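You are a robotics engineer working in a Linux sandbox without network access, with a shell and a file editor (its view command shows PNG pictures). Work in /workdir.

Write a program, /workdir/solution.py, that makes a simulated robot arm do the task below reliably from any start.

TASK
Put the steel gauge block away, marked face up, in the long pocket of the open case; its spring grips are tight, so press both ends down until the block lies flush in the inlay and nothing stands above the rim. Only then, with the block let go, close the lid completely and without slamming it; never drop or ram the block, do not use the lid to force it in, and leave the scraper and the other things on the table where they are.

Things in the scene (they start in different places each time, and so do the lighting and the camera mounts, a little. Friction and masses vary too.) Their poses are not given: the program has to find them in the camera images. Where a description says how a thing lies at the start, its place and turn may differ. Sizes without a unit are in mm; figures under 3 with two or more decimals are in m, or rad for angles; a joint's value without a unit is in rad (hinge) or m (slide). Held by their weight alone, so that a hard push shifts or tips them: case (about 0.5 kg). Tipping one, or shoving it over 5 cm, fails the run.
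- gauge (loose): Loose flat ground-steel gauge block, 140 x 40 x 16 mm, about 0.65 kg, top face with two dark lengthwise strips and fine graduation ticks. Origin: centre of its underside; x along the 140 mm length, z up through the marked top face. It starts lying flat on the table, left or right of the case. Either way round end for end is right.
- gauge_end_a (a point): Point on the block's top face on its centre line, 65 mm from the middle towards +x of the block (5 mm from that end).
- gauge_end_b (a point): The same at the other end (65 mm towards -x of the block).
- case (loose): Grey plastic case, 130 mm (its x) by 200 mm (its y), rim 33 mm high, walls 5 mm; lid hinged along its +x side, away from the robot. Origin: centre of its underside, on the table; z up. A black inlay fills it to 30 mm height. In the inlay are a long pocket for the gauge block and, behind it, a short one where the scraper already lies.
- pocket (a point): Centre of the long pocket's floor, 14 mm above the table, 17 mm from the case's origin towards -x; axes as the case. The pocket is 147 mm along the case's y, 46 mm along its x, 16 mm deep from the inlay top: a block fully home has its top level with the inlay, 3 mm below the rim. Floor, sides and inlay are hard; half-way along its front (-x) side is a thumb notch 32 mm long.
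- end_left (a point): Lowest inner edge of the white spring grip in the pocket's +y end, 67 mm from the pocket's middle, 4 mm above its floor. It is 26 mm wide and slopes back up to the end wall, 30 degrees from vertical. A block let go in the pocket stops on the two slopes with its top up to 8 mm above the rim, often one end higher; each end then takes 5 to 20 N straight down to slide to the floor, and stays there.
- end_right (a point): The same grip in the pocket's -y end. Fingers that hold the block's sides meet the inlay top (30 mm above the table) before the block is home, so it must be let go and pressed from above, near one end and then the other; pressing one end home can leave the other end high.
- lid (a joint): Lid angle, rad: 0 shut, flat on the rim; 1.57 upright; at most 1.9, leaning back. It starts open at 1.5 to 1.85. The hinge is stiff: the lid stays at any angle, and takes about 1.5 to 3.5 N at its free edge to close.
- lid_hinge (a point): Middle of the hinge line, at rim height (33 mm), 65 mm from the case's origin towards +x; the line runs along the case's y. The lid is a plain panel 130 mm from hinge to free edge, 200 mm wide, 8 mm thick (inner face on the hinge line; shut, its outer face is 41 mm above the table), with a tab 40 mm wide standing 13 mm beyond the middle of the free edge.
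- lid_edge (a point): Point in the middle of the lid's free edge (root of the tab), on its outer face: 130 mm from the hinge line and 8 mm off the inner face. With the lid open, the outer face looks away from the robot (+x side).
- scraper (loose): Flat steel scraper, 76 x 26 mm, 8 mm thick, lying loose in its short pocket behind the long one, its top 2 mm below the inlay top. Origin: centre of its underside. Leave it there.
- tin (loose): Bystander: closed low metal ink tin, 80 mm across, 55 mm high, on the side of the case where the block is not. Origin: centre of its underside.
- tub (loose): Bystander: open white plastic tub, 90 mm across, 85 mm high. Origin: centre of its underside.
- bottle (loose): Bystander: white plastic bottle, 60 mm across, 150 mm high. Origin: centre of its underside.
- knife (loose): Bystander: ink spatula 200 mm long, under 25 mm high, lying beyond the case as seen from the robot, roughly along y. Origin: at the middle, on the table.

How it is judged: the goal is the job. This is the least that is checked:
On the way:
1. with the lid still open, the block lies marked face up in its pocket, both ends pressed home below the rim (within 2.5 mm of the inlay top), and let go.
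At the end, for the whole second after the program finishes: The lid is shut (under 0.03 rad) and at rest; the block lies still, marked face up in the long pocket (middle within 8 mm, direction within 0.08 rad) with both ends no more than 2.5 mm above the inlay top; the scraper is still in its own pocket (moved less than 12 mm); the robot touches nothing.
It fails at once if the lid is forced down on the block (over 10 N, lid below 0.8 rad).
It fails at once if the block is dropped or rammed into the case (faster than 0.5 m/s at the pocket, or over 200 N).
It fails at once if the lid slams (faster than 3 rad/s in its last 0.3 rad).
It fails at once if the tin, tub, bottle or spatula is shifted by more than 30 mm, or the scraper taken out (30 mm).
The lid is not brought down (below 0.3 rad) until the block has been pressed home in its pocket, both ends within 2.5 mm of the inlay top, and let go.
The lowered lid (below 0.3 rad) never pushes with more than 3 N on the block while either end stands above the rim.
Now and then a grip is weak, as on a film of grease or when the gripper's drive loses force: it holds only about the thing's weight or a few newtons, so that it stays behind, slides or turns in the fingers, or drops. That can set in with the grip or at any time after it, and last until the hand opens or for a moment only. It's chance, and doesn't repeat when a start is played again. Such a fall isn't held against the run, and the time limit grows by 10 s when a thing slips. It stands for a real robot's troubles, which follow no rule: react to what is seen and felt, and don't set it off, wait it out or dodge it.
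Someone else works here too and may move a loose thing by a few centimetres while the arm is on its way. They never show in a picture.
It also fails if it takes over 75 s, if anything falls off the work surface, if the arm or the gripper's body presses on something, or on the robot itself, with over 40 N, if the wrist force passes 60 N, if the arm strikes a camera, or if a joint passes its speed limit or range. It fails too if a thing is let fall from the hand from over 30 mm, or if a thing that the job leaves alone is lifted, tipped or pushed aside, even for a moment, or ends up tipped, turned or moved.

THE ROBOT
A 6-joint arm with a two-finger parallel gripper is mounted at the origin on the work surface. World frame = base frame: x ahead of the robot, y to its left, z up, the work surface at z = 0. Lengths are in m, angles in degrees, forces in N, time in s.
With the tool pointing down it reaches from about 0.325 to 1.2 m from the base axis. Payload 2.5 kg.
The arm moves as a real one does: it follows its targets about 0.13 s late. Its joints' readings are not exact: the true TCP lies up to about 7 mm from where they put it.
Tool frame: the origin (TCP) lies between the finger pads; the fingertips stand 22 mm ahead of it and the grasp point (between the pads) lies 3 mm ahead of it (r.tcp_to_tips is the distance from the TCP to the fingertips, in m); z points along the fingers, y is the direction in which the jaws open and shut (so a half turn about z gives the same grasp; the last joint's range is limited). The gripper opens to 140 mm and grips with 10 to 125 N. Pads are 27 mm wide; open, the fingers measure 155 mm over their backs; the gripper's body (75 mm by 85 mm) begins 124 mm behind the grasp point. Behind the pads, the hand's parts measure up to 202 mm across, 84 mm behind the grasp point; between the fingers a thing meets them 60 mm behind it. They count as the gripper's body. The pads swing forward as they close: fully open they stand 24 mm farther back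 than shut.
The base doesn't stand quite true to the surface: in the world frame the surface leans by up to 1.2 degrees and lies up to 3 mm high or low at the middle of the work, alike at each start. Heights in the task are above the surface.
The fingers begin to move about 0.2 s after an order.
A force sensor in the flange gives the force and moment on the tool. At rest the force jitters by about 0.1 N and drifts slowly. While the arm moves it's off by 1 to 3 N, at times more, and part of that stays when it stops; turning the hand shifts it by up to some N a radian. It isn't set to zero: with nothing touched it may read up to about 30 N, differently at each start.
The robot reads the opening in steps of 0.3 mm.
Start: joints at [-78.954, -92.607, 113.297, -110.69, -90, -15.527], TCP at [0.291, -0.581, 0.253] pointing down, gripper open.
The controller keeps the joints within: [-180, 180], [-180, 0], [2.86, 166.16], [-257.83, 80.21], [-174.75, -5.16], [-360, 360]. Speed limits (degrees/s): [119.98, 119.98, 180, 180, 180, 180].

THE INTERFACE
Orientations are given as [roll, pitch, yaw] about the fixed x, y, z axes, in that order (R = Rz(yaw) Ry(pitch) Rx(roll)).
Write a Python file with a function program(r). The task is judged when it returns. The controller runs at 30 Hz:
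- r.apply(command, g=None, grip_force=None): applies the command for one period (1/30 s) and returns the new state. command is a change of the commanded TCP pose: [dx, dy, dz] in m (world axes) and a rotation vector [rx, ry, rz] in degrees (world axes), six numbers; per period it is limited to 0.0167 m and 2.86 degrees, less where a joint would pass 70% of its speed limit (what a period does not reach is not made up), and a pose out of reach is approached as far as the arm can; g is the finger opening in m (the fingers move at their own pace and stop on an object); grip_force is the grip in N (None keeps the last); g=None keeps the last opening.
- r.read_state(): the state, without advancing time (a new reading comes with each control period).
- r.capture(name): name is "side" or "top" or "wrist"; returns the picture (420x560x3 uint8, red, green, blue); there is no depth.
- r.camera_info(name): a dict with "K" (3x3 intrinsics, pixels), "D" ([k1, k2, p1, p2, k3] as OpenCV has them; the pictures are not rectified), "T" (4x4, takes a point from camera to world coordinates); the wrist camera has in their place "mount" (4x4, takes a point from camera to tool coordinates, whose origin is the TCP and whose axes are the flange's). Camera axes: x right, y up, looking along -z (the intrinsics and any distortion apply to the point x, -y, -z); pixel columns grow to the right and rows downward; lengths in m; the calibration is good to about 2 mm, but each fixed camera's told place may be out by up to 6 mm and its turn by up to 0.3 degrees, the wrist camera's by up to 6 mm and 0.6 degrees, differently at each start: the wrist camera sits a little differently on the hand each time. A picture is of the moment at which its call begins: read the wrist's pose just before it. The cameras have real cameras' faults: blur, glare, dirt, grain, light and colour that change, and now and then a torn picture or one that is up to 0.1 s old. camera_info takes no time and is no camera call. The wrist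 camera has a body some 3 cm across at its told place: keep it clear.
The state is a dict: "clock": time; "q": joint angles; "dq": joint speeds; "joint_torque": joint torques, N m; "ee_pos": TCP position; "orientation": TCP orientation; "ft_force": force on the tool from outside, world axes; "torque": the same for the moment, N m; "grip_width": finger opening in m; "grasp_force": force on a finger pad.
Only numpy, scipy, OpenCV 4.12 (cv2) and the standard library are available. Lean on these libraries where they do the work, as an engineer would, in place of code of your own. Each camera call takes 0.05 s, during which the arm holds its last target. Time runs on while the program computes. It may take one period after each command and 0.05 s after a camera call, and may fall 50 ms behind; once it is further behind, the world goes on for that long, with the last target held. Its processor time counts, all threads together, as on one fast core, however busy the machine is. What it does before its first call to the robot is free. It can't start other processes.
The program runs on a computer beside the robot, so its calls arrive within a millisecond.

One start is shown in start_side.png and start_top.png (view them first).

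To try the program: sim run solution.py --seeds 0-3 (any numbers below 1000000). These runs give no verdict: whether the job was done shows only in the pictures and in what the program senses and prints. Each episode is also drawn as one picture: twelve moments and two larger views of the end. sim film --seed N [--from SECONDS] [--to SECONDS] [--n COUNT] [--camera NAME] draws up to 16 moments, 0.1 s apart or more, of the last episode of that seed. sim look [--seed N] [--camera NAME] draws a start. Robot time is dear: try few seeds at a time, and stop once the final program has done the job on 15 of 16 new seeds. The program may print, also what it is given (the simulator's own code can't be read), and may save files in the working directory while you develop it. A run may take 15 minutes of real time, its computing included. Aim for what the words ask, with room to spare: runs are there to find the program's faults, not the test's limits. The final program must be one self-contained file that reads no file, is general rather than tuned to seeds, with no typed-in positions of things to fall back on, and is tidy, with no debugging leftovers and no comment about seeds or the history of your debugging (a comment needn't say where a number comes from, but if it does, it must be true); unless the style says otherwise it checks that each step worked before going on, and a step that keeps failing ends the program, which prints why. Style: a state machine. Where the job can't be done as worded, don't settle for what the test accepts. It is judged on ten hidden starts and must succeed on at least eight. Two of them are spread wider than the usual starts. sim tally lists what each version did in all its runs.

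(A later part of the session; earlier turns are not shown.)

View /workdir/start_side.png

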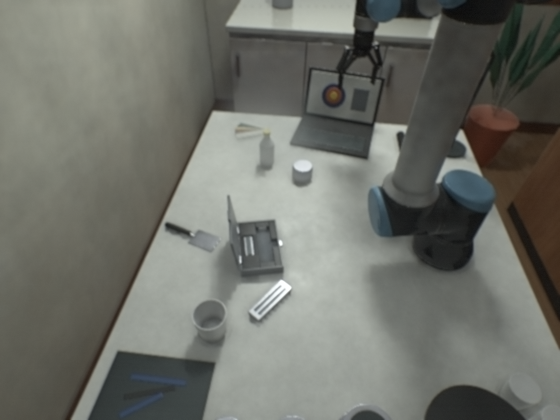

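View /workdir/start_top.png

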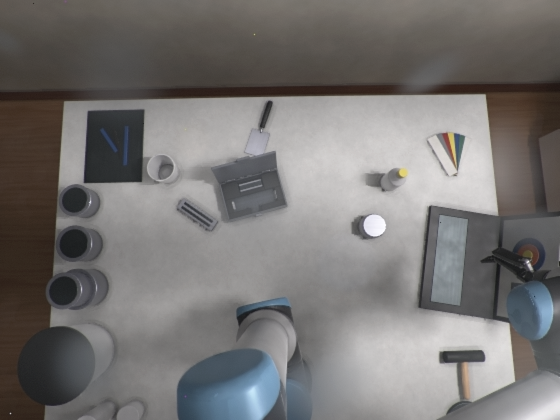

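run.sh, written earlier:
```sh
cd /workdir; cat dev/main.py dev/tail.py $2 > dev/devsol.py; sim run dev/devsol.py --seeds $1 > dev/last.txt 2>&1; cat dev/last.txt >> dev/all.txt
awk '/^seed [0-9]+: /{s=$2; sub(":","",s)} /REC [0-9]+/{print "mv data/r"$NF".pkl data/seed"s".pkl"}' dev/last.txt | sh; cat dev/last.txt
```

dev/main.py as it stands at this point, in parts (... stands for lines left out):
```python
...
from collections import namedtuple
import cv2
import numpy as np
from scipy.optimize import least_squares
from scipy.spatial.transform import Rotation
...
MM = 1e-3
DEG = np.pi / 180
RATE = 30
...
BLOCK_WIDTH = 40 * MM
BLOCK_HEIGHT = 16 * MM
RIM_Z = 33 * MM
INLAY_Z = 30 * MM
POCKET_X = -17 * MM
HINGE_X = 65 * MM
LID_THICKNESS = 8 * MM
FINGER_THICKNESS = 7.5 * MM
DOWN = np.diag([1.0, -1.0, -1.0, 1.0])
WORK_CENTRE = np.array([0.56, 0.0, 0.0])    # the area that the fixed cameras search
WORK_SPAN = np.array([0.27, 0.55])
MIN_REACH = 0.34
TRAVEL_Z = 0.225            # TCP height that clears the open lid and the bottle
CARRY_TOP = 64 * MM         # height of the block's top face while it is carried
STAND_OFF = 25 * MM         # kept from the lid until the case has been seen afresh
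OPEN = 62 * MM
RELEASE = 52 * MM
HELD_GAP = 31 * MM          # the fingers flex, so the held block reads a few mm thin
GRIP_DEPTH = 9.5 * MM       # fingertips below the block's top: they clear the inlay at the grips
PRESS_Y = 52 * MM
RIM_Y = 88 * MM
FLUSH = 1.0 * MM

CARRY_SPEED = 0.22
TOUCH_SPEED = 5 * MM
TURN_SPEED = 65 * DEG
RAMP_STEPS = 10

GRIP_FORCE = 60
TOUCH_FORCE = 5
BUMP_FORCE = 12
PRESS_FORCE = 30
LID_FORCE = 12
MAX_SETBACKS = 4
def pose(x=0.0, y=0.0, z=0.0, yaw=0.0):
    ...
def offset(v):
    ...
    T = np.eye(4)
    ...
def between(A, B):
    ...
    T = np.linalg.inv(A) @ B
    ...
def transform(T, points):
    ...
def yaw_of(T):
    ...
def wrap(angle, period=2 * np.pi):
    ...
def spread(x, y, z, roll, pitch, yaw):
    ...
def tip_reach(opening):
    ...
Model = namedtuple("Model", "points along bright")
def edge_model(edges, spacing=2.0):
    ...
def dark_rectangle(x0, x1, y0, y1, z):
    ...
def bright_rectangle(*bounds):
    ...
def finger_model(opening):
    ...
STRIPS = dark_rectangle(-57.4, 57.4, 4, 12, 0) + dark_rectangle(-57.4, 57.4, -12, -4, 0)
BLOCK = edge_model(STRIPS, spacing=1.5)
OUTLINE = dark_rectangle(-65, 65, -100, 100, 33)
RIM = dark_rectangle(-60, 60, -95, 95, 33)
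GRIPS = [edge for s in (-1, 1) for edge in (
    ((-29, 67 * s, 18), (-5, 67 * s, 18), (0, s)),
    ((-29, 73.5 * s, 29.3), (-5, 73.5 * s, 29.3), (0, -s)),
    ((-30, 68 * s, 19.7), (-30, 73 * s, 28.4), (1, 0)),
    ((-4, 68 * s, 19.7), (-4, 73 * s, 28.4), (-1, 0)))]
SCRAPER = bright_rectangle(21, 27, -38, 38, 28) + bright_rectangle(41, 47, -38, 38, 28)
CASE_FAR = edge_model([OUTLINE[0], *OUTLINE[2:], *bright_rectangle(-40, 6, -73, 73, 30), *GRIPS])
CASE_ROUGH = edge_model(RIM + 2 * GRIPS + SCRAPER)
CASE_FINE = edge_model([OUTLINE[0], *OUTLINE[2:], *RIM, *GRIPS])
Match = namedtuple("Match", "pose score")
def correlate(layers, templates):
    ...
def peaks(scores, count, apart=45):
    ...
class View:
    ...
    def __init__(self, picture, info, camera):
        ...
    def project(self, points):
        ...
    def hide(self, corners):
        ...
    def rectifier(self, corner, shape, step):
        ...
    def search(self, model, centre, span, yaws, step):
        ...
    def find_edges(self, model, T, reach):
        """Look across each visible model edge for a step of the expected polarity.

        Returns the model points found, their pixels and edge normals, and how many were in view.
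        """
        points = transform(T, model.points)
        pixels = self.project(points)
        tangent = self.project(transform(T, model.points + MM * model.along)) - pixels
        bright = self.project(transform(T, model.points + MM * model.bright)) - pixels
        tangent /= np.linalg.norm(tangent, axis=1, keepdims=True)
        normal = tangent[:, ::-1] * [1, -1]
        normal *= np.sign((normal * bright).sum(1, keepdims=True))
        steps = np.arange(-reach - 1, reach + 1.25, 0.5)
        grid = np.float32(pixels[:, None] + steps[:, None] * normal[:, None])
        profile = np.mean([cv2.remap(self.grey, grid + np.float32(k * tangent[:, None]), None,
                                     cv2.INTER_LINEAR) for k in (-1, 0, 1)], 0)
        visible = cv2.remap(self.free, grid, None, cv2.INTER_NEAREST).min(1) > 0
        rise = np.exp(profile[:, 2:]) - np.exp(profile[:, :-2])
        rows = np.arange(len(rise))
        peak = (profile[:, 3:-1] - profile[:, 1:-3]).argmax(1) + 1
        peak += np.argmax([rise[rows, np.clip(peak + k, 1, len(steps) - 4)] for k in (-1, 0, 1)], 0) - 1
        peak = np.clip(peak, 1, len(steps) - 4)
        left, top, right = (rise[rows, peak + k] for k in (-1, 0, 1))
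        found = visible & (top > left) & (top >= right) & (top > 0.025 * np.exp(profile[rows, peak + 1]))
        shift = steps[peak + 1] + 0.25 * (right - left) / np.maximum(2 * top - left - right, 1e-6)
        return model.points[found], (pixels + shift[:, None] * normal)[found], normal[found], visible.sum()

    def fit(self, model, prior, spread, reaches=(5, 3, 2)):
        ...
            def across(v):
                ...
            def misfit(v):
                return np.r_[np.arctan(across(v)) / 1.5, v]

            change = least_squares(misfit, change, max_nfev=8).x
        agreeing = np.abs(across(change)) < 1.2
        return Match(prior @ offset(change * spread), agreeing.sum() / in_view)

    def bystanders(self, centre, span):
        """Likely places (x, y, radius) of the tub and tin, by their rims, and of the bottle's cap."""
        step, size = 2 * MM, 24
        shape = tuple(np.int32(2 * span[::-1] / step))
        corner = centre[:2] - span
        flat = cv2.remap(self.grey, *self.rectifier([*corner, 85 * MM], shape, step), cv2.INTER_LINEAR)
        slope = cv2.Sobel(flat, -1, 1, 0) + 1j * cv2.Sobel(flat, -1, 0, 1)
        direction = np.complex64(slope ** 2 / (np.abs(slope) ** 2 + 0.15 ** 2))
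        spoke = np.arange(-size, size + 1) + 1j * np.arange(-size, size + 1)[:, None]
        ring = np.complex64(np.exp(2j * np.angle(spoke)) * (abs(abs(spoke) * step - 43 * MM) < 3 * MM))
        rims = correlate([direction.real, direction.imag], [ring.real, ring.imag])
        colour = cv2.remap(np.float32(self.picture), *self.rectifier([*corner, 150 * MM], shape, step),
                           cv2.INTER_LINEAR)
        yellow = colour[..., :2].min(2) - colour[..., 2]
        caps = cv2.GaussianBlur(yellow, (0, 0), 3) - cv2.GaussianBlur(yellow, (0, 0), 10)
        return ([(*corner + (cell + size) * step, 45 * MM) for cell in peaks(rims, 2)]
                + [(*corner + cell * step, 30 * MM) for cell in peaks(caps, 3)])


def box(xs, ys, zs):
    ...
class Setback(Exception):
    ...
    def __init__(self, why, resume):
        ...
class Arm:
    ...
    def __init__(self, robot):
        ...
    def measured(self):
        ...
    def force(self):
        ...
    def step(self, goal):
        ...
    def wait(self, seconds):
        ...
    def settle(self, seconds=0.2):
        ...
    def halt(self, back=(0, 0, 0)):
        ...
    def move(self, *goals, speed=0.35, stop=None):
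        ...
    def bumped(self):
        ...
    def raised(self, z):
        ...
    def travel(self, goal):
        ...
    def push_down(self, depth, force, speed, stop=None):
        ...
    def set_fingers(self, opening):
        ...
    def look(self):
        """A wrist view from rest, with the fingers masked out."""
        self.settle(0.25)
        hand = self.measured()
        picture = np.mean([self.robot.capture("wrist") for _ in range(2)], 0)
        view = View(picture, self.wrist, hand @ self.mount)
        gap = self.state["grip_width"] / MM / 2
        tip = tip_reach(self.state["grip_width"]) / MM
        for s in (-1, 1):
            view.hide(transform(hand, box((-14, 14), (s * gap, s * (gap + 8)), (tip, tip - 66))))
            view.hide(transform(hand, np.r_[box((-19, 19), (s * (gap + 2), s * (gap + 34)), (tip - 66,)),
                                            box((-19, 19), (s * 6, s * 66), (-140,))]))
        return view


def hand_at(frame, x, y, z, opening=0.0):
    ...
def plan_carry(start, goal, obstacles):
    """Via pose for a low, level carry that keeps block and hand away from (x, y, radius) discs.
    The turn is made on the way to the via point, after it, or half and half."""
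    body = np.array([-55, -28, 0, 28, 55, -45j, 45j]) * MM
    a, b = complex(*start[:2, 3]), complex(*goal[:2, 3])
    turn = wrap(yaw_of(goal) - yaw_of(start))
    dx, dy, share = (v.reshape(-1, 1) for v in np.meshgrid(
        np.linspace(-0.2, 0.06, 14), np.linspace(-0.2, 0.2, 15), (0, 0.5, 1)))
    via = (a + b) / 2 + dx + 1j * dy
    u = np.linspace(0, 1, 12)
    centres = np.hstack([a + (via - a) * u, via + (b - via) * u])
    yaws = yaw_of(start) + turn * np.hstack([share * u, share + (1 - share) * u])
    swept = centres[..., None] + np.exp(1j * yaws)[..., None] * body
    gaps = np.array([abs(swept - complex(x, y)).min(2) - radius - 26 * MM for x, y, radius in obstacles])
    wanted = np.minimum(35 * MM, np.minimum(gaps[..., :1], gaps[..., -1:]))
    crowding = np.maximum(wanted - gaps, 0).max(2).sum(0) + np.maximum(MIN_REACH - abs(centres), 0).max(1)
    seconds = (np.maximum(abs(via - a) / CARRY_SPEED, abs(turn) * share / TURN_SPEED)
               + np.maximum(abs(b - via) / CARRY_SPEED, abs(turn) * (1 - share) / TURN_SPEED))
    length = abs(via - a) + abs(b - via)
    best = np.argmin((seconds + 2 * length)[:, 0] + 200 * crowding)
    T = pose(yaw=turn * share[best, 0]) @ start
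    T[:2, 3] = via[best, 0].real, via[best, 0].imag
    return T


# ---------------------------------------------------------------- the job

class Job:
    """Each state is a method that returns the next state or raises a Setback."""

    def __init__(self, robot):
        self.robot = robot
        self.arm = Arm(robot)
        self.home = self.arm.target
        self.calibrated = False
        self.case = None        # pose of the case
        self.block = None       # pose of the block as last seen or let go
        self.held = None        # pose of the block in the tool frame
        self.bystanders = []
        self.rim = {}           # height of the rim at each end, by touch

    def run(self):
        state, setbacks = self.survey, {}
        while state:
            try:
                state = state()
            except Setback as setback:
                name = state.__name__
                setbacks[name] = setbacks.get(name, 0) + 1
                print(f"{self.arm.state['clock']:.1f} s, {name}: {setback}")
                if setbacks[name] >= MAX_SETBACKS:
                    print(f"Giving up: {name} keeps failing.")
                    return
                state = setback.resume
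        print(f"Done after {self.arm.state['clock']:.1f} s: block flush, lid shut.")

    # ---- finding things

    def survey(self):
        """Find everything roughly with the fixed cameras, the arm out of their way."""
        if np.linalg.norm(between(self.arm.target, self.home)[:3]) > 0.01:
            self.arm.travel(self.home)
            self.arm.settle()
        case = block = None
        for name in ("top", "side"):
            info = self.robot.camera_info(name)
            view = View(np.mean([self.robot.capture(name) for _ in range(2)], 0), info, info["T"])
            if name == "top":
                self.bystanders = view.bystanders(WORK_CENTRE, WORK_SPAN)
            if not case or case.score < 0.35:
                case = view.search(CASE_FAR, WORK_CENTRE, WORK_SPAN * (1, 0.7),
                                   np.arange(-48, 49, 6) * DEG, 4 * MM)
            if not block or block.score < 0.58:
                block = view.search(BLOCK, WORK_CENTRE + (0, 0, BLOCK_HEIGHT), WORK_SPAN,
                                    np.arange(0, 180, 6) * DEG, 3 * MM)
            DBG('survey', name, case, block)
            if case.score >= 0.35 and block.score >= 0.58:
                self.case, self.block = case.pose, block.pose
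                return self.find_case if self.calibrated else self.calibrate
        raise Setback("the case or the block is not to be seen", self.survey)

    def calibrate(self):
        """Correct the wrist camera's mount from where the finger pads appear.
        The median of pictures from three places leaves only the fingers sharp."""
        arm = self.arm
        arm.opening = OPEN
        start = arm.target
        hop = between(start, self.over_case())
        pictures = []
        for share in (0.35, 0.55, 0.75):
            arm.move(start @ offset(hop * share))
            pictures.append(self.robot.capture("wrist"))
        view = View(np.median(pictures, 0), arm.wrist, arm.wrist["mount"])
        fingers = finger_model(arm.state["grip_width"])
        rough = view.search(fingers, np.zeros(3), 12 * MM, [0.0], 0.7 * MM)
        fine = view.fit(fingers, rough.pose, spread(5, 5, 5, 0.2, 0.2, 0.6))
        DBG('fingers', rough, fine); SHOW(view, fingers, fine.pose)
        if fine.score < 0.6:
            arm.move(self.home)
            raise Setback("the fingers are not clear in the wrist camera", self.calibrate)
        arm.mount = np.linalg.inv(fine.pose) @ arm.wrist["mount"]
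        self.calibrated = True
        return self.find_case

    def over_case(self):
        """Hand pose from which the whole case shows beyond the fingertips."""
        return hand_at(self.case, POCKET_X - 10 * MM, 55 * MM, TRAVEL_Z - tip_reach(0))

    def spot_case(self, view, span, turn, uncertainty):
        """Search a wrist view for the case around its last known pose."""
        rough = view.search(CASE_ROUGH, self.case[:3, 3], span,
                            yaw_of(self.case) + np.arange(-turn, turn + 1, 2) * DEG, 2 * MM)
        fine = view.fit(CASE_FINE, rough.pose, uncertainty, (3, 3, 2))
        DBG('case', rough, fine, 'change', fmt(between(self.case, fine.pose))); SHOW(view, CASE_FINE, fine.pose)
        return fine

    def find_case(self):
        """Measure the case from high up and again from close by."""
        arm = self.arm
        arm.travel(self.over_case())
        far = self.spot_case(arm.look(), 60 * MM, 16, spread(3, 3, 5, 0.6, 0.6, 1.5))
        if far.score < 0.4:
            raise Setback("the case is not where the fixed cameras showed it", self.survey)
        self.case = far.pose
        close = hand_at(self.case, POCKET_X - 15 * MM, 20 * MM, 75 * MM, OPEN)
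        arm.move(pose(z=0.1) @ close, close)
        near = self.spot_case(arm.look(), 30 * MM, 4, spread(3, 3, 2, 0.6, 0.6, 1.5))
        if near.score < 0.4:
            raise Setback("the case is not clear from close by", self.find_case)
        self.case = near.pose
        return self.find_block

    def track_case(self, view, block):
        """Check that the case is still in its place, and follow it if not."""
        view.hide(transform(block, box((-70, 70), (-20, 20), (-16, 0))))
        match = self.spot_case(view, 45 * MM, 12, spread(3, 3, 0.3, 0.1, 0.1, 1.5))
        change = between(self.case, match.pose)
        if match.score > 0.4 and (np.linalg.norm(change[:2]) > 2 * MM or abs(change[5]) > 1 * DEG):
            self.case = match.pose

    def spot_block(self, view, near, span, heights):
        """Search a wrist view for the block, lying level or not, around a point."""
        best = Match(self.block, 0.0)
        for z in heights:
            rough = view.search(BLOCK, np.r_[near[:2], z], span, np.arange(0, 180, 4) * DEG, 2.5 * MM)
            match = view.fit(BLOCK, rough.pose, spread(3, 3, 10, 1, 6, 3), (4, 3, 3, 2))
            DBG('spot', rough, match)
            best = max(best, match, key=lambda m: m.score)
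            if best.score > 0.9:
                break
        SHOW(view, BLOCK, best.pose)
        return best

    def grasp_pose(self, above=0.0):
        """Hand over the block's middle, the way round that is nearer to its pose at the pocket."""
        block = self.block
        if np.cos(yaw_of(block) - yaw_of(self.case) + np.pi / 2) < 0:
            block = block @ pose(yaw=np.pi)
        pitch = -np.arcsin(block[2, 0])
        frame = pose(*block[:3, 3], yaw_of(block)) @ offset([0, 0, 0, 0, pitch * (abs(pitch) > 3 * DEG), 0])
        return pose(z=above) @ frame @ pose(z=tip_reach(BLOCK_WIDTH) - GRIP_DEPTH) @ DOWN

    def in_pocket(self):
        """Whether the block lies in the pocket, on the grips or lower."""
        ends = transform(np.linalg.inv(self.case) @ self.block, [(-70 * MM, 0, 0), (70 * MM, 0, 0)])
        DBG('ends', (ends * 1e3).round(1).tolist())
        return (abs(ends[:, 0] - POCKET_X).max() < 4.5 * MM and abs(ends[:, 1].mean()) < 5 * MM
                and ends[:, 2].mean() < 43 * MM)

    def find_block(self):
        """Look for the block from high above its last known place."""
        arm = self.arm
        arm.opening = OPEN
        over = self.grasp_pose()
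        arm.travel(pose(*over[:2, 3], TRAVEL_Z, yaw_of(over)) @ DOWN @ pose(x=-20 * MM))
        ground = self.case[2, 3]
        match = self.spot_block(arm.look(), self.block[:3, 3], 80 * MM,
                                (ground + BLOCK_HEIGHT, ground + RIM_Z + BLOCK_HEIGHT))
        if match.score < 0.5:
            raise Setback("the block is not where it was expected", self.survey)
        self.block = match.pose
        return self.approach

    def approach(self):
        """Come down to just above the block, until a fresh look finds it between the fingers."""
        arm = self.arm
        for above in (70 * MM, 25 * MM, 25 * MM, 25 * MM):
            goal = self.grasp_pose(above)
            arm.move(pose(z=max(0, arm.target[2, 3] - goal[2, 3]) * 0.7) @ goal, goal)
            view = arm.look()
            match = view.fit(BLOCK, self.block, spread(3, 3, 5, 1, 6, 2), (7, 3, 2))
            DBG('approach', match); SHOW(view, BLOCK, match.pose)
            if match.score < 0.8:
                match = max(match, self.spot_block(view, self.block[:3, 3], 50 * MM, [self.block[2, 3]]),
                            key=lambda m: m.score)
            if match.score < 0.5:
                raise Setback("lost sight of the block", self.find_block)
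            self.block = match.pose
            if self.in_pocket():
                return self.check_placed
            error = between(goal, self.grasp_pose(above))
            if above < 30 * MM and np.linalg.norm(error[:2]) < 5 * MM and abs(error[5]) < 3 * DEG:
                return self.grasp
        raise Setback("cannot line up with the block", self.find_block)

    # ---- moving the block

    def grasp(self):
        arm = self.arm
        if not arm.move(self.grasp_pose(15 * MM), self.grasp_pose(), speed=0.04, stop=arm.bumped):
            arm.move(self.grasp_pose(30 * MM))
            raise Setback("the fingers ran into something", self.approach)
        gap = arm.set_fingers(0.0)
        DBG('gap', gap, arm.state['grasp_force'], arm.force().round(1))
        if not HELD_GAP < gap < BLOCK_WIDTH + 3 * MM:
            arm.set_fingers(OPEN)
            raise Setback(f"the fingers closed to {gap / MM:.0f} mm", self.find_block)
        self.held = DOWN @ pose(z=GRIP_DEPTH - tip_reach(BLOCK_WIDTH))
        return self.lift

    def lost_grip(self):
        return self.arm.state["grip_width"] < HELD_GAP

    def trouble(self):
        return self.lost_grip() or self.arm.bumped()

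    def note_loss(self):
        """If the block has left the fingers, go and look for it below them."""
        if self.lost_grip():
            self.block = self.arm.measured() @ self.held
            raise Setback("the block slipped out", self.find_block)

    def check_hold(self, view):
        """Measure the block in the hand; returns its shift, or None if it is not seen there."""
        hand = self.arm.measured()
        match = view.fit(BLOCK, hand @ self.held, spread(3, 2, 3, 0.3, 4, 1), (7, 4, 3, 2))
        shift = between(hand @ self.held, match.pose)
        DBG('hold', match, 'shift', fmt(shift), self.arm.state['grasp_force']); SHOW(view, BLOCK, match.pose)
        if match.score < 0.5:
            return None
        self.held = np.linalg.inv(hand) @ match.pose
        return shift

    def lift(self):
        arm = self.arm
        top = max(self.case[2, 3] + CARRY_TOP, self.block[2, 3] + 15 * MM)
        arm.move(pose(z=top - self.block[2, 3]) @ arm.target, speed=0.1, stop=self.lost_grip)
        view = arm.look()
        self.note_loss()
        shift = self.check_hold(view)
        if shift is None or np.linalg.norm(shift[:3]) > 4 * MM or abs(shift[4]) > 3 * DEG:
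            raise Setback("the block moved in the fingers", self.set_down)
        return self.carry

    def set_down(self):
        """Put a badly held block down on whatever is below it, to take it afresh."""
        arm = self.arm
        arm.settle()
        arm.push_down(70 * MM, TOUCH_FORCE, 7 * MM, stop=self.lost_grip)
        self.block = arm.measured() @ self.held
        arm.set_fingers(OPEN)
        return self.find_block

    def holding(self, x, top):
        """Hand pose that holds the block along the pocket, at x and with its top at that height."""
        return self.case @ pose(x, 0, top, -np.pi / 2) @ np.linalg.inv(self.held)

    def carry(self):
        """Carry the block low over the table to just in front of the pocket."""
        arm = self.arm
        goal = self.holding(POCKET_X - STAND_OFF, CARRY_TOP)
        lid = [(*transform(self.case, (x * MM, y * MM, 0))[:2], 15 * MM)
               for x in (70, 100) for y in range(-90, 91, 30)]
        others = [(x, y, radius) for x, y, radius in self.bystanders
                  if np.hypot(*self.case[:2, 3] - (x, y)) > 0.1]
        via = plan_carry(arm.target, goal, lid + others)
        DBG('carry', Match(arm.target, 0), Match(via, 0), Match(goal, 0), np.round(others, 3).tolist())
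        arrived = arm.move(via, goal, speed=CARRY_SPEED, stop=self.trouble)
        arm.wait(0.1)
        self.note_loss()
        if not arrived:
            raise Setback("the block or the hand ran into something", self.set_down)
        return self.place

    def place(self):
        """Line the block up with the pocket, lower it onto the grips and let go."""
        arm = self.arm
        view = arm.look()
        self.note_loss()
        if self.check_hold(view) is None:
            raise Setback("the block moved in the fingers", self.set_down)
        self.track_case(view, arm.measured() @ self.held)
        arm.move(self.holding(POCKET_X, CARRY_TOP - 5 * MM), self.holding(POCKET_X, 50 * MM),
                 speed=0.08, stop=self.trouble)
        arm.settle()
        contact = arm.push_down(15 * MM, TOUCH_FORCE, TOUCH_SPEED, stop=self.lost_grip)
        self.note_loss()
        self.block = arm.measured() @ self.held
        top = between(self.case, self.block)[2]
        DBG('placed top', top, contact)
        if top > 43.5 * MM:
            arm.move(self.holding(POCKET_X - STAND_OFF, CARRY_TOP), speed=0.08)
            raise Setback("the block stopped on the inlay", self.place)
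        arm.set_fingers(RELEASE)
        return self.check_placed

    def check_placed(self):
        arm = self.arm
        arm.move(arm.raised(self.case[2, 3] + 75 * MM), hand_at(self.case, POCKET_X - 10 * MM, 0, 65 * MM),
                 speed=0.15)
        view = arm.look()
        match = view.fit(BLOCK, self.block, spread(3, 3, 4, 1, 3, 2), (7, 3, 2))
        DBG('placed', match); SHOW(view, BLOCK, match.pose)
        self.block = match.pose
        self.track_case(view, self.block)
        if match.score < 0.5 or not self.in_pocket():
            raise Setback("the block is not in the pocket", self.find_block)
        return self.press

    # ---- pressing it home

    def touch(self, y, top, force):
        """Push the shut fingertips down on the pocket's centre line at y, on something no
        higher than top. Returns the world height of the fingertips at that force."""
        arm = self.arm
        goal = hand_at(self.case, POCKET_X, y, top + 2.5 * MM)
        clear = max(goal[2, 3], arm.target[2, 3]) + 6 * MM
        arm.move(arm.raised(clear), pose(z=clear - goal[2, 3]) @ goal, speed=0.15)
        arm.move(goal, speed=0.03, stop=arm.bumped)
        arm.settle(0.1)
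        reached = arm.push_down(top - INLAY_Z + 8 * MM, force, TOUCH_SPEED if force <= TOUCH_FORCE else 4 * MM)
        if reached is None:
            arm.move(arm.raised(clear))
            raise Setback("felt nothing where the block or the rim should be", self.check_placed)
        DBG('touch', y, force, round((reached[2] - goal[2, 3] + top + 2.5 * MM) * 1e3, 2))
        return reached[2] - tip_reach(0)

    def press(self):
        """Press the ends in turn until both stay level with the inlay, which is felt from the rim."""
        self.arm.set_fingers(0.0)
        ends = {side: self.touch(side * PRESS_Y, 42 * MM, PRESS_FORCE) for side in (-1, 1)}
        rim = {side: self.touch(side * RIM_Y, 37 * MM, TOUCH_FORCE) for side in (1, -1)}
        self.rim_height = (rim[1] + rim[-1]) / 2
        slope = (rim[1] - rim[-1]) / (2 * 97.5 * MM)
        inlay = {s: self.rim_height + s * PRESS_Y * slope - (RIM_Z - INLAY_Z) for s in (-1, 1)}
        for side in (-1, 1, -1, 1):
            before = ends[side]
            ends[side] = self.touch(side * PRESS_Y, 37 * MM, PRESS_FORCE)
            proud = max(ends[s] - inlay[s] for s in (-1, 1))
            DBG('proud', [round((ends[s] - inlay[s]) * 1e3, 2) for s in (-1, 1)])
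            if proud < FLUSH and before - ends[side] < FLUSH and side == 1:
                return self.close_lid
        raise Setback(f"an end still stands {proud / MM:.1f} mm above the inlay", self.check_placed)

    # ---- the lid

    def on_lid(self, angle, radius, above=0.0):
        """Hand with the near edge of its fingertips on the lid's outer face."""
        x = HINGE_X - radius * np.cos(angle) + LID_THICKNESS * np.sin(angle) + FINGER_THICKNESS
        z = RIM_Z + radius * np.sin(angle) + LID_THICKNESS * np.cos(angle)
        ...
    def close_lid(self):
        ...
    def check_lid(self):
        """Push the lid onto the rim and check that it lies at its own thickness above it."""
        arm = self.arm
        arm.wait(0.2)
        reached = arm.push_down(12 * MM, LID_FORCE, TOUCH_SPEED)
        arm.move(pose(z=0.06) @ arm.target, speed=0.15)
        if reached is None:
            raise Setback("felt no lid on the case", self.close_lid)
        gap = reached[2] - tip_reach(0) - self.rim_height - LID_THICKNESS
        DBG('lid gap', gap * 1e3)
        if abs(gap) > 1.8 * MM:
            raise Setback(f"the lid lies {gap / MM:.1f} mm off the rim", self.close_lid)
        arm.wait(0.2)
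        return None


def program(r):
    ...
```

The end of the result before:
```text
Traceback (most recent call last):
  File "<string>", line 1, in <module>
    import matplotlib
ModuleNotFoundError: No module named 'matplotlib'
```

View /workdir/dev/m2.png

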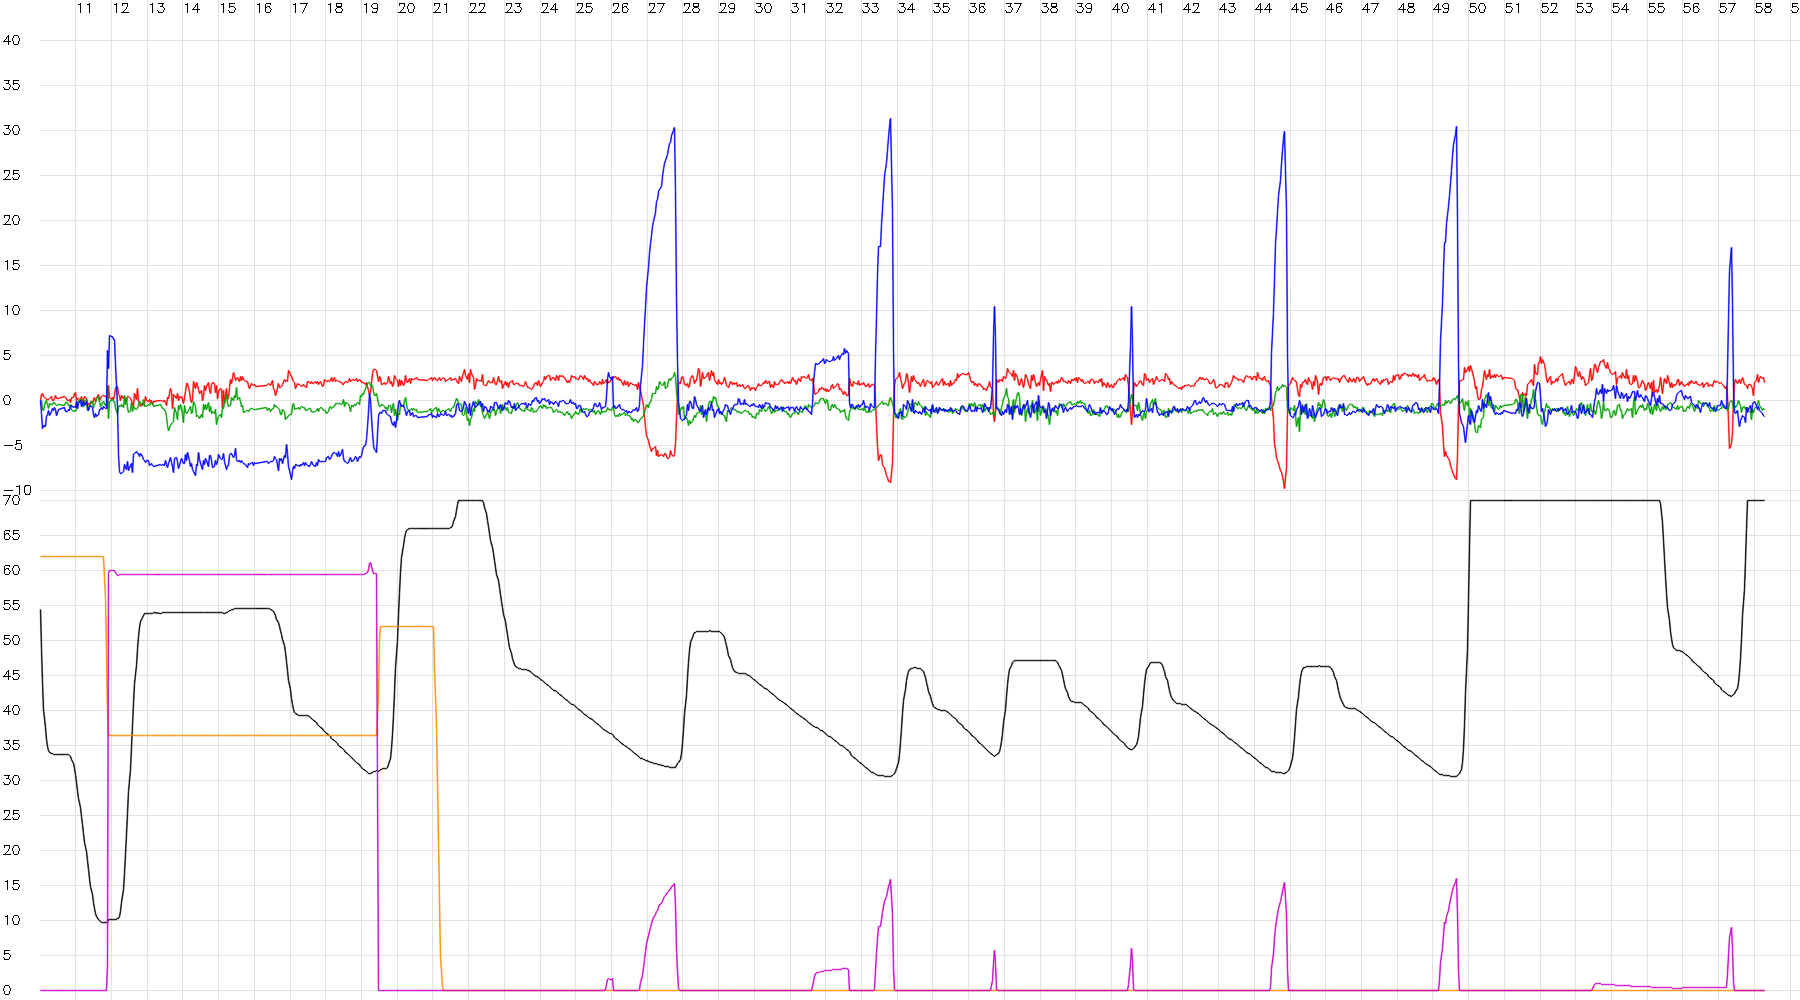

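```bash
cd /workdir; python3 - <<'E'
s=open('dev/main.py').read()
a=s.index("        rise = np.exp(profile[:, 2:])");b=s.index("    def bystanders")
s=s[:a]+'''        level = np.exp(profile)
        rise = level[:, 2:] - level[:, :-2]
        left, top, right = rise[:, :-2], rise[:, 1:-1], rise[:, 2:]
        contrast = np.where((top > left) & (top >= right), top / level[:, 2:-2], 0)
        shifts = steps[2:-2] + 0.25 * (right - left) / np.maximum(2 * top - left - right, 1e-6)
        shift = shifts[np.arange(len(shifts)), contrast.argmax(1)]
        found = visible & (contrast.max(1) > 0.025)
        return model.points[found], (pixels + shift[:, None] * normal)[found], normal[found], visible.sum()

    def fit(self, model, prior, uncertainty, reaches=(5, 3, 2)):
        """Refine a pose on the picture's edges, allowing for bright areas bleeding into dark ones.
        The score is the share of the edge points in view that agree with the result."""
        def posed(v):
            return prior @ offset(v[:6] * uncertainty)

        def across(v):
            return ((self.project(transform(posed(v), points)) - pixels) * normal).sum(1) - 0.3 * v[6]

        change = np.zeros(7)
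        for reach in reaches:
            points, pixels, normal, in_view = self.find_edges(model, posed(change), reach)
            if len(points) < 30:
                return Match(prior, 0.0)
            change = least_squares(lambda v: np.r_[np.arctan(across(v)) / 1.5, v], change, max_nfev=8).x
        self.last = change
        return Match(posed(change), np.sum(np.abs(across(change)) < 1.2) / in_view)

'''+s[b:]
s=s.replace("(s * 6, s * 66)","(s * 11, s * 66)")
s=s.replace("spread(3, 2, 3, 0.3, 4, 1), (7, 4, 3, 2))","spread(3, 2, 1.5, 0.3, 1, 1), (7, 4, 3, 2))")
a=s.index("    def touch(self");b=s.index("    # ---- the lid")
s=s[:a]+'''    def touch(self, y, top, press=False):
        """Bring the shut fingertips down at y on the pocket's centre line, on something no higher
        than top, and press on it if asked. Returns the height they reach in the case's frame."""
        arm = self.arm
        start = hand_at(self.case, POCKET_X, y, top + 2 * MM)
        clear = max(start[2, 3], arm.target[2, 3]) + 6 * MM
        arm.move(arm.raised(clear), pose(z=clear - start[2, 3]) @ start, speed=0.15)
        arm.move(start, speed=0.04)
        arm.settle(0.1)
        reached = arm.push_down(top - INLAY_Z + 8 * MM, TOUCH_FORCE, TOUCH_SPEED)
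        first = reached
        if press and reached is not None:
            reached = arm.push_down(18 * MM, PRESS_FORCE, PRESS_SPEED)
        if reached is None:
            raise Setback("felt nothing where the block or the rim should be", self.check_placed)
        DBG('touch', round(y * 1e3), press, round(self.tip_height(first) * 1e3, 2), round(self.tip_height(reached) * 1e3, 2))
        return self.tip_height(reached)

    def tip_height(self, tcp):
        return transform(np.linalg.inv(self.case), tcp)[2] - tip_reach(0)

    def press(self):
        """Press the ends in turn until both stay level with the inlay, which is felt from the rim."""
        self.arm.set_fingers(0.0)
        ends = {side: self.touch(side * PRESS_Y, 42 * MM, press=True) for side in (-1, 1)}
        rim = {side: self.touch(side * RIM_Y, RIM_Z + 3 * MM) for side in (1, -1)}
        self.rim_height = (rim[1] + rim[-1]) / 2
        inlay = {side: np.interp(side * PRESS_Y, (-0.1, 0.1), (rim[-1], rim[1])) - (RIM_Z - INLAY_Z)
                 for side in (-1, 1)}
        for _ in range(2):
            before = ends
            ends = {side: self.touch(side * PRESS_Y, before[side] + 2 * MM, press=True) for side in (-1, 1)}
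            proud = max(ends[side] - inlay[side] for side in (-1, 1))
            DBG('proud', [round(float(ends[s] - inlay[s]) * 1e3, 2) for s in (-1, 1)])
            if proud < FLUSH and before[1] - ends[1] < FLUSH:
                return self.close_lid
        raise Setback(f"an end still stands {proud / MM:.1f} mm above the inlay", self.check_placed)

'''+s[b:]
s=s.replace("gap = reached[2] - tip_reach(0) - self.rim_height - LID_THICKNESS","gap = self.tip_height(reached) - self.rim_height - LID_THICKNESS")
s=s.replace("TOUCH_SPEED = 5 * MM","TOUCH_SPEED = 7 * MM\nPRESS_SPEED = 4 * MM")
s=s.replace("reached = arm.push_down(12 * MM, LID_FORCE, TOUCH_SPEED)","reached = arm.push_down(12 * MM, LID_FORCE, 5 * MM)")
s=s.replace("        self.rim = {}           # height of the rim at each end, by touch\n","        self.rim_height = None  # by touch, in the case's frame\n")
open('dev/main.py','w').write(s)
E
cat > dev/extra.py <<'E'
_cl=Job.close_lid
def close_lid(self):
    arm=self.arm
    if not hasattr(self,'x'):
        self.x=1
        arm.opening=OPEN
        arm.move(arm.raised(.07),hand_at(self.case, POCKET_X - 10 * MM, 0, 60 * MM));v=arm.look()
        m=v.fit(BLOCK,self.case@pose(POCKET_X,0,INLAY_Z,-np.pi/2),spread(3,3,5,1,3,2),(7,3,2))
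        DBG('FLUSHVIEW',fmt(between(self.case,m.pose)),m.score,'rim',self.rim_height,v.last[6]);SHOW(v,BLOCK,m.pose)
        arm.opening=0.
    return _cl(self)
Job.close_lid=close_lid
E
bash dev/run.sh 3-6 dev/extra.py
```

```text
seed 3: ran (52.23 s, 1.62 s of it while the program computed)
  peaks (forces smoothed over 0.04 s; joint_speed as a share of its limit): {'wrist_N': 32.44, 'joint_speed': 0.32}; upsets: ['gauge was moved 25 mm at 0.8 s']
  printed:
    0.2 survey top [572.0 -104.0 0.0 | 0.00 0.00 0.00] s=0.52 [482.0 -348.0 16.0 | 0.00 0.00 84.00] s=0.80
    2.8 fingers [-0.7 0.0 0.0 | 0.00 0.00 0.00] s=0.76 [0.1 0.5 -0.7 | -0.07 -0.01 -0.04] s=1.00
    4.1 case [572.0 -104.0 0.0 | 0.00 0.00 2.00] s=0.83 [572.6 -103.3 2.5 | -0.14 -0.28 2.23] s=0.72 change [0.6 0.7 2.5 | -0.13 -0.28 2.22]
    5.5 case [570.6 -103.3 2.5 | 0.00 0.00 2.23] s=0.72 [571.5 -103.6 1.5 | -0.33 0.08 2.19] s=0.75 change [-1.1 -0.3 -1.0 | -0.19 0.35 -0.03]
    7.4 spot [469.5 -328.0 17.5 | 0.00 0.00 84.00] s=0.90 [470.8 -326.7 20.6 | 0.09 2.18 85.02] s=1.00
    8.7 approach [469.8 -326.5 20.0 | 0.17 1.81 84.91] s=1.00
    8.7 ends [[-119.0, -288.4, 18.9], [-101.3, -149.6, 15.3]]
    9.7 approach [469.5 -326.5 20.0 | 0.29 1.78 84.95] s=1.00
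    9.7 ends [[-119.3, -288.4, 18.8], [-101.7, -149.6, 15.3]]
    11.1 gap 0.036315 60.37782311439514 [ 1.1 -0.2  6.4]
    12.4 hold [469.2 -326.1 64.2 | -0.06 -0.84 -95.06] s=1.00 shift [-0.0 0.1 -0.8 | -0.01 -0.88 -0.01] 59.357988238334656
    12.4 carry [469.5 -326.5 76.7 | -180.00 0.00 -95.05] s=0.00 [519.6 -130.0 76.7 | 180.00 0.00 -87.81] s=0.00 [529.6 -104.9 77.5 | 179.94 0.55 -87.81] s=0.00 [[0.668, 0.37, 0.045], [0.47, 0.25, 0.045], [0.646, -0.388, 0.03], [0.744, -0.538, 0.03]]
    14.4 hold [529.1 -104.6 65.3 | -0.15 -0.65 -87.73] s=1.00 shift [0.1 -0.0 0.2 | -0.02 -0.35 0.08] 59.35139179229736
    14.5 case [569.5 -103.6 1.5 | 0.00 0.00 4.19] s=0.40 [571.6 -103.7 1.5 | -0.03 -0.02 2.18] s=0.73 change [0.1 -0.1 -0.0 | 0.30 -0.09 -0.01]
    17.2 placed top 0.03943366519227758 [ 0.5542067  -0.10386189  0.05285422]
    18.6 placed [553.9 -103.6 40.6 | -0.18 -0.45 -87.82] s=1.00
    18.8 case [571.5 -105.6 1.5 | 0.00 0.00 2.19] s=0.45 [571.8 -103.8 1.5 | -0.05 -0.02 2.18] s=0.71 change [0.3 -0.2 -0.0 | 0.28 -0.09 -0.01]
    18.8 ends [[-17.7, 70.5, 38.9], [-17.7, -69.5, 39.2]]
    24.7 touch -52 True 31.16 29.38
    29.5 touch 52 True 29.95 29.7
    31.7 touch 88 False 32.88 32.88
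    34.9 touch -88 False 32.62 32.62
    37.7 touch -52 True 29.66 29.42
    41.0 touch 52 True 29.94 29.69
    41.0 proud [-0.26, -0.13]
    42.3 FLUSHVIEW [-17.8 -2.2 27.6 | 2.00 2.02 -89.83] 0.23148148148148148 rim 0.03274781084047245 0.08807191492916969
    43.8 case [575.5 -105.6 1.5 | 0.00 0.00 2.19] s=0.63 [576.2 -105.3 1.5 | -0.00 -0.01 1.97] s=0.67 change [4.6 -1.9 -0.0 | 0.33 -0.09 -0.21]
    50.7 lid gap 0.19313707476148467
    Done after 50.9 s: block flush, lid shut.
    REC 23091604
seed 4: ran (53.83 s, 1.52 s of it while the program computed)
  peaks (forces smoothed over 0.04 s; joint_speed as a share of its limit): {'wrist_N': 33.44, 'joint_speed': 0.44}
  printed:
    0.2 survey top [436.0 -108.0 0.0 | 0.00 0.00 -12.00] s=0.70 [446.0 420.0 16.0 | 0.00 0.00 30.00] s=0.72
    2.6 fingers [2.1 0.0 0.0 | 0.00 0.00 0.00] s=0.67 [1.4 0.5 5.9 | -0.05 -0.01 -0.20] s=0.97
    3.9 case [438.0 -112.0 0.0 | 0.00 0.00 -14.00] s=0.83 [438.9 -112.2 3.2 | -0.13 -0.11 -13.98] s=0.93 change [3.7 -3.5 3.2 | -0.13 -0.11 -1.98]
    5.3 case [436.9 -112.2 3.2 | 0.00 0.00 -13.98] s=0.71 [438.2 -112.6 2.7 | -0.11 -0.19 -14.02] s=0.96 change [-0.6 -0.5 -0.6 | 0.02 -0.08 -0.04]
    8.0 spot [453.5 420.0 18.7 | 0.00 0.00 28.00] s=0.89 [455.7 421.1 16.8 | -0.01 1.90 27.57] s=1.00
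    9.3 approach [454.9 421.2 16.3 | 0.09 1.02 27.55] s=1.00
    9.3 ends [[-165.4, 475.4, 16.4], [-60.7, 568.3, 13.7]]
    10.3 approach [454.5 421.2 17.1 | 0.20 1.11 27.55] s=1.00
    10.3 ends [[-165.9, 475.3, 17.2], [-61.2, 568.2, 14.3]]
    11.8 gap 0.036315 60.962594747543335 [-0.5  0.6  6.1]
    13.1 hold [453.8 420.8 65.5 | -0.01 -0.57 -152.39] s=0.99 shift [0.3 0.0 -0.7 | -0.01 -0.51 0.05] 59.93829846382141
    13.1 carry [454.5 421.2 77.8 | -180.00 0.00 -152.45] s=0.00 [445.9 359.6 77.8 | -180.00 0.00 -152.45] s=0.00 [397.3 -102.0 78.4 | -179.80 0.40 -104.07] s=0.00 [[0.62, 0.376, 0.045], [0.434, -0.288, 0.045], [0.668, -0.314, 0.03], [0.73, -0.534, 0.03]]
    16.5 hold [396.9 -102.1 66.6 | 0.12 -0.30 -103.98] s=0.99 shift [0.2 0.0 0.5 | -0.01 -0.22 0.05] 59.984493255615234
    16.6 case [436.2 -112.6 2.7 | 0.00 0.00 -12.02] s=0.40 [438.0 -112.7 2.5 | -0.00 -0.01 -13.98] s=0.99 change [-0.2 -0.2 -0.2 | 0.11 0.18 0.04]
    19.3 placed top 0.03972713946392748 [ 0.42135317 -0.10765642  0.0538097 ]
    20.8 placed [420.9 -108.0 40.8 | 0.10 -1.74 -103.98] s=1.00
    20.9 case [438.2 -112.6 2.7 | 0.00 0.00 -14.02] s=0.48 [438.3 -113.0 2.5 | -0.04 -0.01 -13.93] s=0.97 change [0.2 -0.4 -0.2 | 0.07 0.18 0.09]
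    20.9 ends [[-17.8, 70.1, 36.2], [-17.7, -69.8, 40.2]]
    26.5 touch -52 True 31.12 30.19
    31.5 touch 52 True 33.49 29.51
    33.8 touch 88 False 32.39 32.39
    36.9 touch -88 False 33.27 33.27
    39.7 touch -52 True 30.14 29.85
    42.8 touch 52 True 29.72 29.5
    42.8 proud [-0.21, -0.1]
    43.9 FLUSHVIEW [-14.4 -0.4 30.2 | -0.85 -0.76 -90.28] 1.0 rim 0.032828899562646875 -1.4184824910354672
    45.4 case [440.2 -112.6 2.7 | 0.00 0.00 -14.02] s=0.64 [440.0 -113.0 2.7 | -0.00 -0.00 -14.22] s=0.91 change [1.8 -0.0 -0.0 | 0.11 0.19 -0.20]
    52.3 lid gap 0.23850866001022542
    Done after 52.5 s: block flush, lid shut.
    REC 23092700
seed 5: ran (53.61 s, 1.86 s of it while the program computed)
  peaks (forces smoothed over 0.04 s; joint_speed as a share of its limit): {'wrist_N': 31.46, 'joint_speed': 0.33}
  printed:
    0.3 survey top [628.0 40.0 0.0 | 0.00 0.00 -6.00] s=0.72 [521.0 -336.0 16.0 | 0.00 0.00 102.00] s=0.80
    3.1 fingers [2.8 2.1 0.0 | 0.00 0.00 0.00] s=0.78 [4.4 2.0 3.3 | -0.17 0.02 0.64] s=0.97
    4.7 case [634.0 34.0 0.0 | 0.00 0.00 -8.00] s=0.83 [634.9 34.7 1.1 | -0.28 -0.12 -7.61] s=0.88 change [7.4 -4.6 1.1 | -0.29 -0.12 -1.61]
    6.0 case [632.9 34.7 1.1 | 0.00 0.00 -7.61] s=0.67 [634.1 34.7 0.1 | -0.17 -0.32 -7.54] s=0.97 change [-0.8 -0.0 -1.0 | 0.12 -0.20 0.07]
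    8.4 spot [523.5 -341.0 16.1 | 0.00 0.00 104.00] s=0.93 [523.5 -340.5 17.0 | -0.03 2.46 102.73] s=1.00
    9.7 approach [523.1 -340.1 18.6 | -0.02 2.42 102.76] s=1.00
    9.7 ends [[-36.5, -451.8, 20.4], [-85.0, -320.6, 15.1]]
    10.7 approach [523.0 -339.9 19.0 | 0.02 2.31 102.79] s=1.00
    10.7 ends [[-36.5, -451.6, 20.7], [-85.2, -320.5, 15.7]]
    12.1 gap 0.036315 60.989109908550745 [-0.2  0.4  7. ]
    13.4 hold [522.7 -339.4 62.5 | -0.03 -0.94 -77.12] s=1.00 shift [-0.1 0.0 -1.0 | 0.01 -1.00 0.09] 59.90978950932913
    13.4 carry [523.0 -339.9 75.2 | 180.00 0.00 -77.21] s=0.00 [577.5 21.6 75.2 | -180.00 0.00 -97.62] s=0.00 [592.0 40.2 76.0 | -179.68 0.83 -97.62] s=0.00 [[0.676, 0.326, 0.045], [0.408, 0.294, 0.045], [0.616, -0.362, 0.03], [0.736, -0.53, 0.03]]
    16.2 hold [591.5 40.4 63.6 | 0.24 -0.47 -97.38] s=1.00 shift [0.2 -0.0 0.3 | -0.01 -0.31 0.16] 59.907701490592444
    16.3 case [632.1 34.7 0.1 | 0.00 0.00 -5.54] s=0.39 [633.9 34.6 -0.0 | -0.01 -0.00 -7.64] s=0.89 change [-0.2 -0.2 -0.1 | 0.15 0.32 -0.10]
    18.9 placed top 0.0399811625410132 [0.61642338 0.03720733 0.05193585]
    20.3 placed [615.9 37.5 38.0 | 0.31 -1.33 -97.55] s=1.00
    20.4 case [632.1 34.7 0.1 | 0.00 0.00 -5.54] s=0.43 [633.9 34.5 0.0 | 0.00 -0.01 -7.42] s=0.95 change [-0.2 -0.2 -0.0 | 0.17 0.31 0.12]
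    20.4 ends [[-18.3, 70.2, 36.6], [-18.3, -69.7, 39.5]]
    26.0 touch -52 True 31.59 30.21
    30.8 touch 52 True 30.44 30.15
    33.0 touch 88 False 33.31 33.31
    36.1 touch -88 False 33.54 33.54
    38.9 touch -52 True 30.49 30.22
    42.3 touch 52 True 30.43 30.15
    42.3 proud [-0.27, -0.21]
    43.5 FLUSHVIEW [-12.8 0.2 30.6 | -1.09 -1.14 -90.31] 1.0 rim 0.03342575253211957 -1.5249101425124194
    45.0 case [638.1 32.7 0.1 | 0.00 0.00 -7.54] s=0.67 [638.5 34.0 0.1 | -0.01 -0.00 -8.02] s=0.85 change [4.4 -0.2 0.0 | 0.15 0.32 -0.48]
    51.9 lid gap -0.06700149561417179
    Done after 52.1 s: block flush, lid shut.
    REC 23090824
seed 6: ran (54.0 s, 1.75 s of it while the program computed)
  peaks (forces smoothed over 0.04 s; joint_speed as a share of its limit): {'wrist_N': 31.79, 'joint_speed': 0.39}
  printed:
    0.4 survey top [620.0 72.0 0.0 | 0.00 0.00 -6.00] s=0.78 [515.0 -306.0 16.0 | 0.00 0.00 126.00] s=0.76
    3.4 fingers [-2.1 2.1 0.0 | 0.00 0.00 0.00] s=0.72 [-0.6 2.2 -2.6 | -0.14 -0.01 0.14] s=1.00
    4.9 case [626.0 72.0 0.0 | 0.00 0.00 -4.00] s=0.81 [626.4 72.7 1.6 | -0.07 -0.05 -4.65] s=0.92 change [6.3 1.3 1.6 | -0.07 -0.05 1.35]
    6.3 case [624.4 72.7 1.6 | 0.00 0.00 -4.65] s=0.71 [625.2 72.3 0.5 | 0.08 -0.07 -4.67] s=0.96 change [-1.1 -0.5 -1.1 | 0.15 -0.02 -0.03]
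    8.7 spot [517.5 -308.5 16.5 | 0.00 0.00 128.00] s=0.91 [517.0 -308.7 18.2 | -0.00 1.24 128.35] s=1.00
    10.0 approach [516.6 -309.0 19.9 | 0.02 1.55 128.41] s=1.00
    10.0 ends [[-29.3, -440.0, 22.0], [-124.9, -337.8, 18.2]]
    11.0 approach [516.6 -309.2 20.6 | 0.03 1.80 128.46] s=1.00
    11.0 ends [[-29.3, -440.1, 23.0], [-125.0, -338.0, 18.5]]
    12.4 gap 0.036315 60.24922007026106 [ 0.2 -0.3  6.2]
    13.7 hold [516.3 -308.7 62.9 | 0.00 -0.89 -51.41] s=1.00 shift [-0.0 0.1 -1.0 | 0.01 -0.95 0.12] 59.35065525418537
    13.7 carry [516.6 -309.2 75.6 | 180.00 0.00 -51.54] s=0.00 [569.8 54.5 75.6 | -180.00 0.00 -94.79] s=0.00 [583.1 75.4 76.6 | -179.94 1.04 -94.79] s=0.00 [[0.634, 0.36, 0.045], [0.492, 0.27, 0.045], [0.642, -0.39, 0.03], [0.744, -0.538, 0.03]]
    16.4 hold [582.7 75.7 63.7 | 0.00 -0.15 -94.65] s=1.00 shift [0.0 0.0 -0.2 | 0.00 -0.24 0.02] 59.355653138707396
    16.6 case [625.2 72.3 0.5 | 0.00 0.00 -4.67] s=0.44 [625.1 72.1 0.4 | 0.00 0.00 -4.61] s=0.97 change [-0.1 -0.2 -0.1 | -0.08 0.07 0.06]
    19.2 placed top 0.03987031408456029 [0.60759672 0.07351128 0.05282356]
    20.7 placed [607.5 74.0 40.3 | 0.11 -0.59 -94.68] s=1.00
    20.9 case [625.2 70.3 0.5 | 0.00 0.00 -4.67] s=0.49 [625.0 71.7 0.5 | 0.02 0.01 -4.56] s=0.97 change [-0.2 -0.6 -0.0 | -0.06 0.08 0.11]
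    20.9 ends [[-17.7, 70.3, 39.0], [-17.8, -69.7, 40.7]]
    26.7 touch -52 True 31.62 29.9
    31.6 touch 52 True 29.75 29.5
    33.9 touch 88 False 32.54 32.54
    37.0 touch -88 False 33.36 33.36
    39.8 touch -52 True 30.19 29.95
    43.1 touch 52 True 29.75 29.49
    43.1 proud [-0.21, -0.24]
    44.1 FLUSHVIEW [-13.1 0.3 31.1 | -1.05 -1.18 -90.31] 1.0 rim 0.03294787035474816 -1.0394758242681545
    45.6 case [627.2 72.3 0.5 | 0.00 0.00 -4.67] s=0.60 [628.3 72.0 0.5 | 0.01 -0.00 -5.25] s=0.89 change [3.1 -0.0 0.0 | -0.07 0.07 -0.58]
    52.5 lid gap 0.010366623622679039
    Done after 52.7 s: block flush, lid shut.
    REC 23092348
seed 3 drawn, picture: /workdir/pics/film_17_3.png
seed 4 drawn, picture: /workdir/pics/film_17_4.png
seed 5 drawn, picture: /workdir/pics/film_17_5.png
seed 6 drawn, picture: /workdir/pics/film_17_6.png
4 run
```

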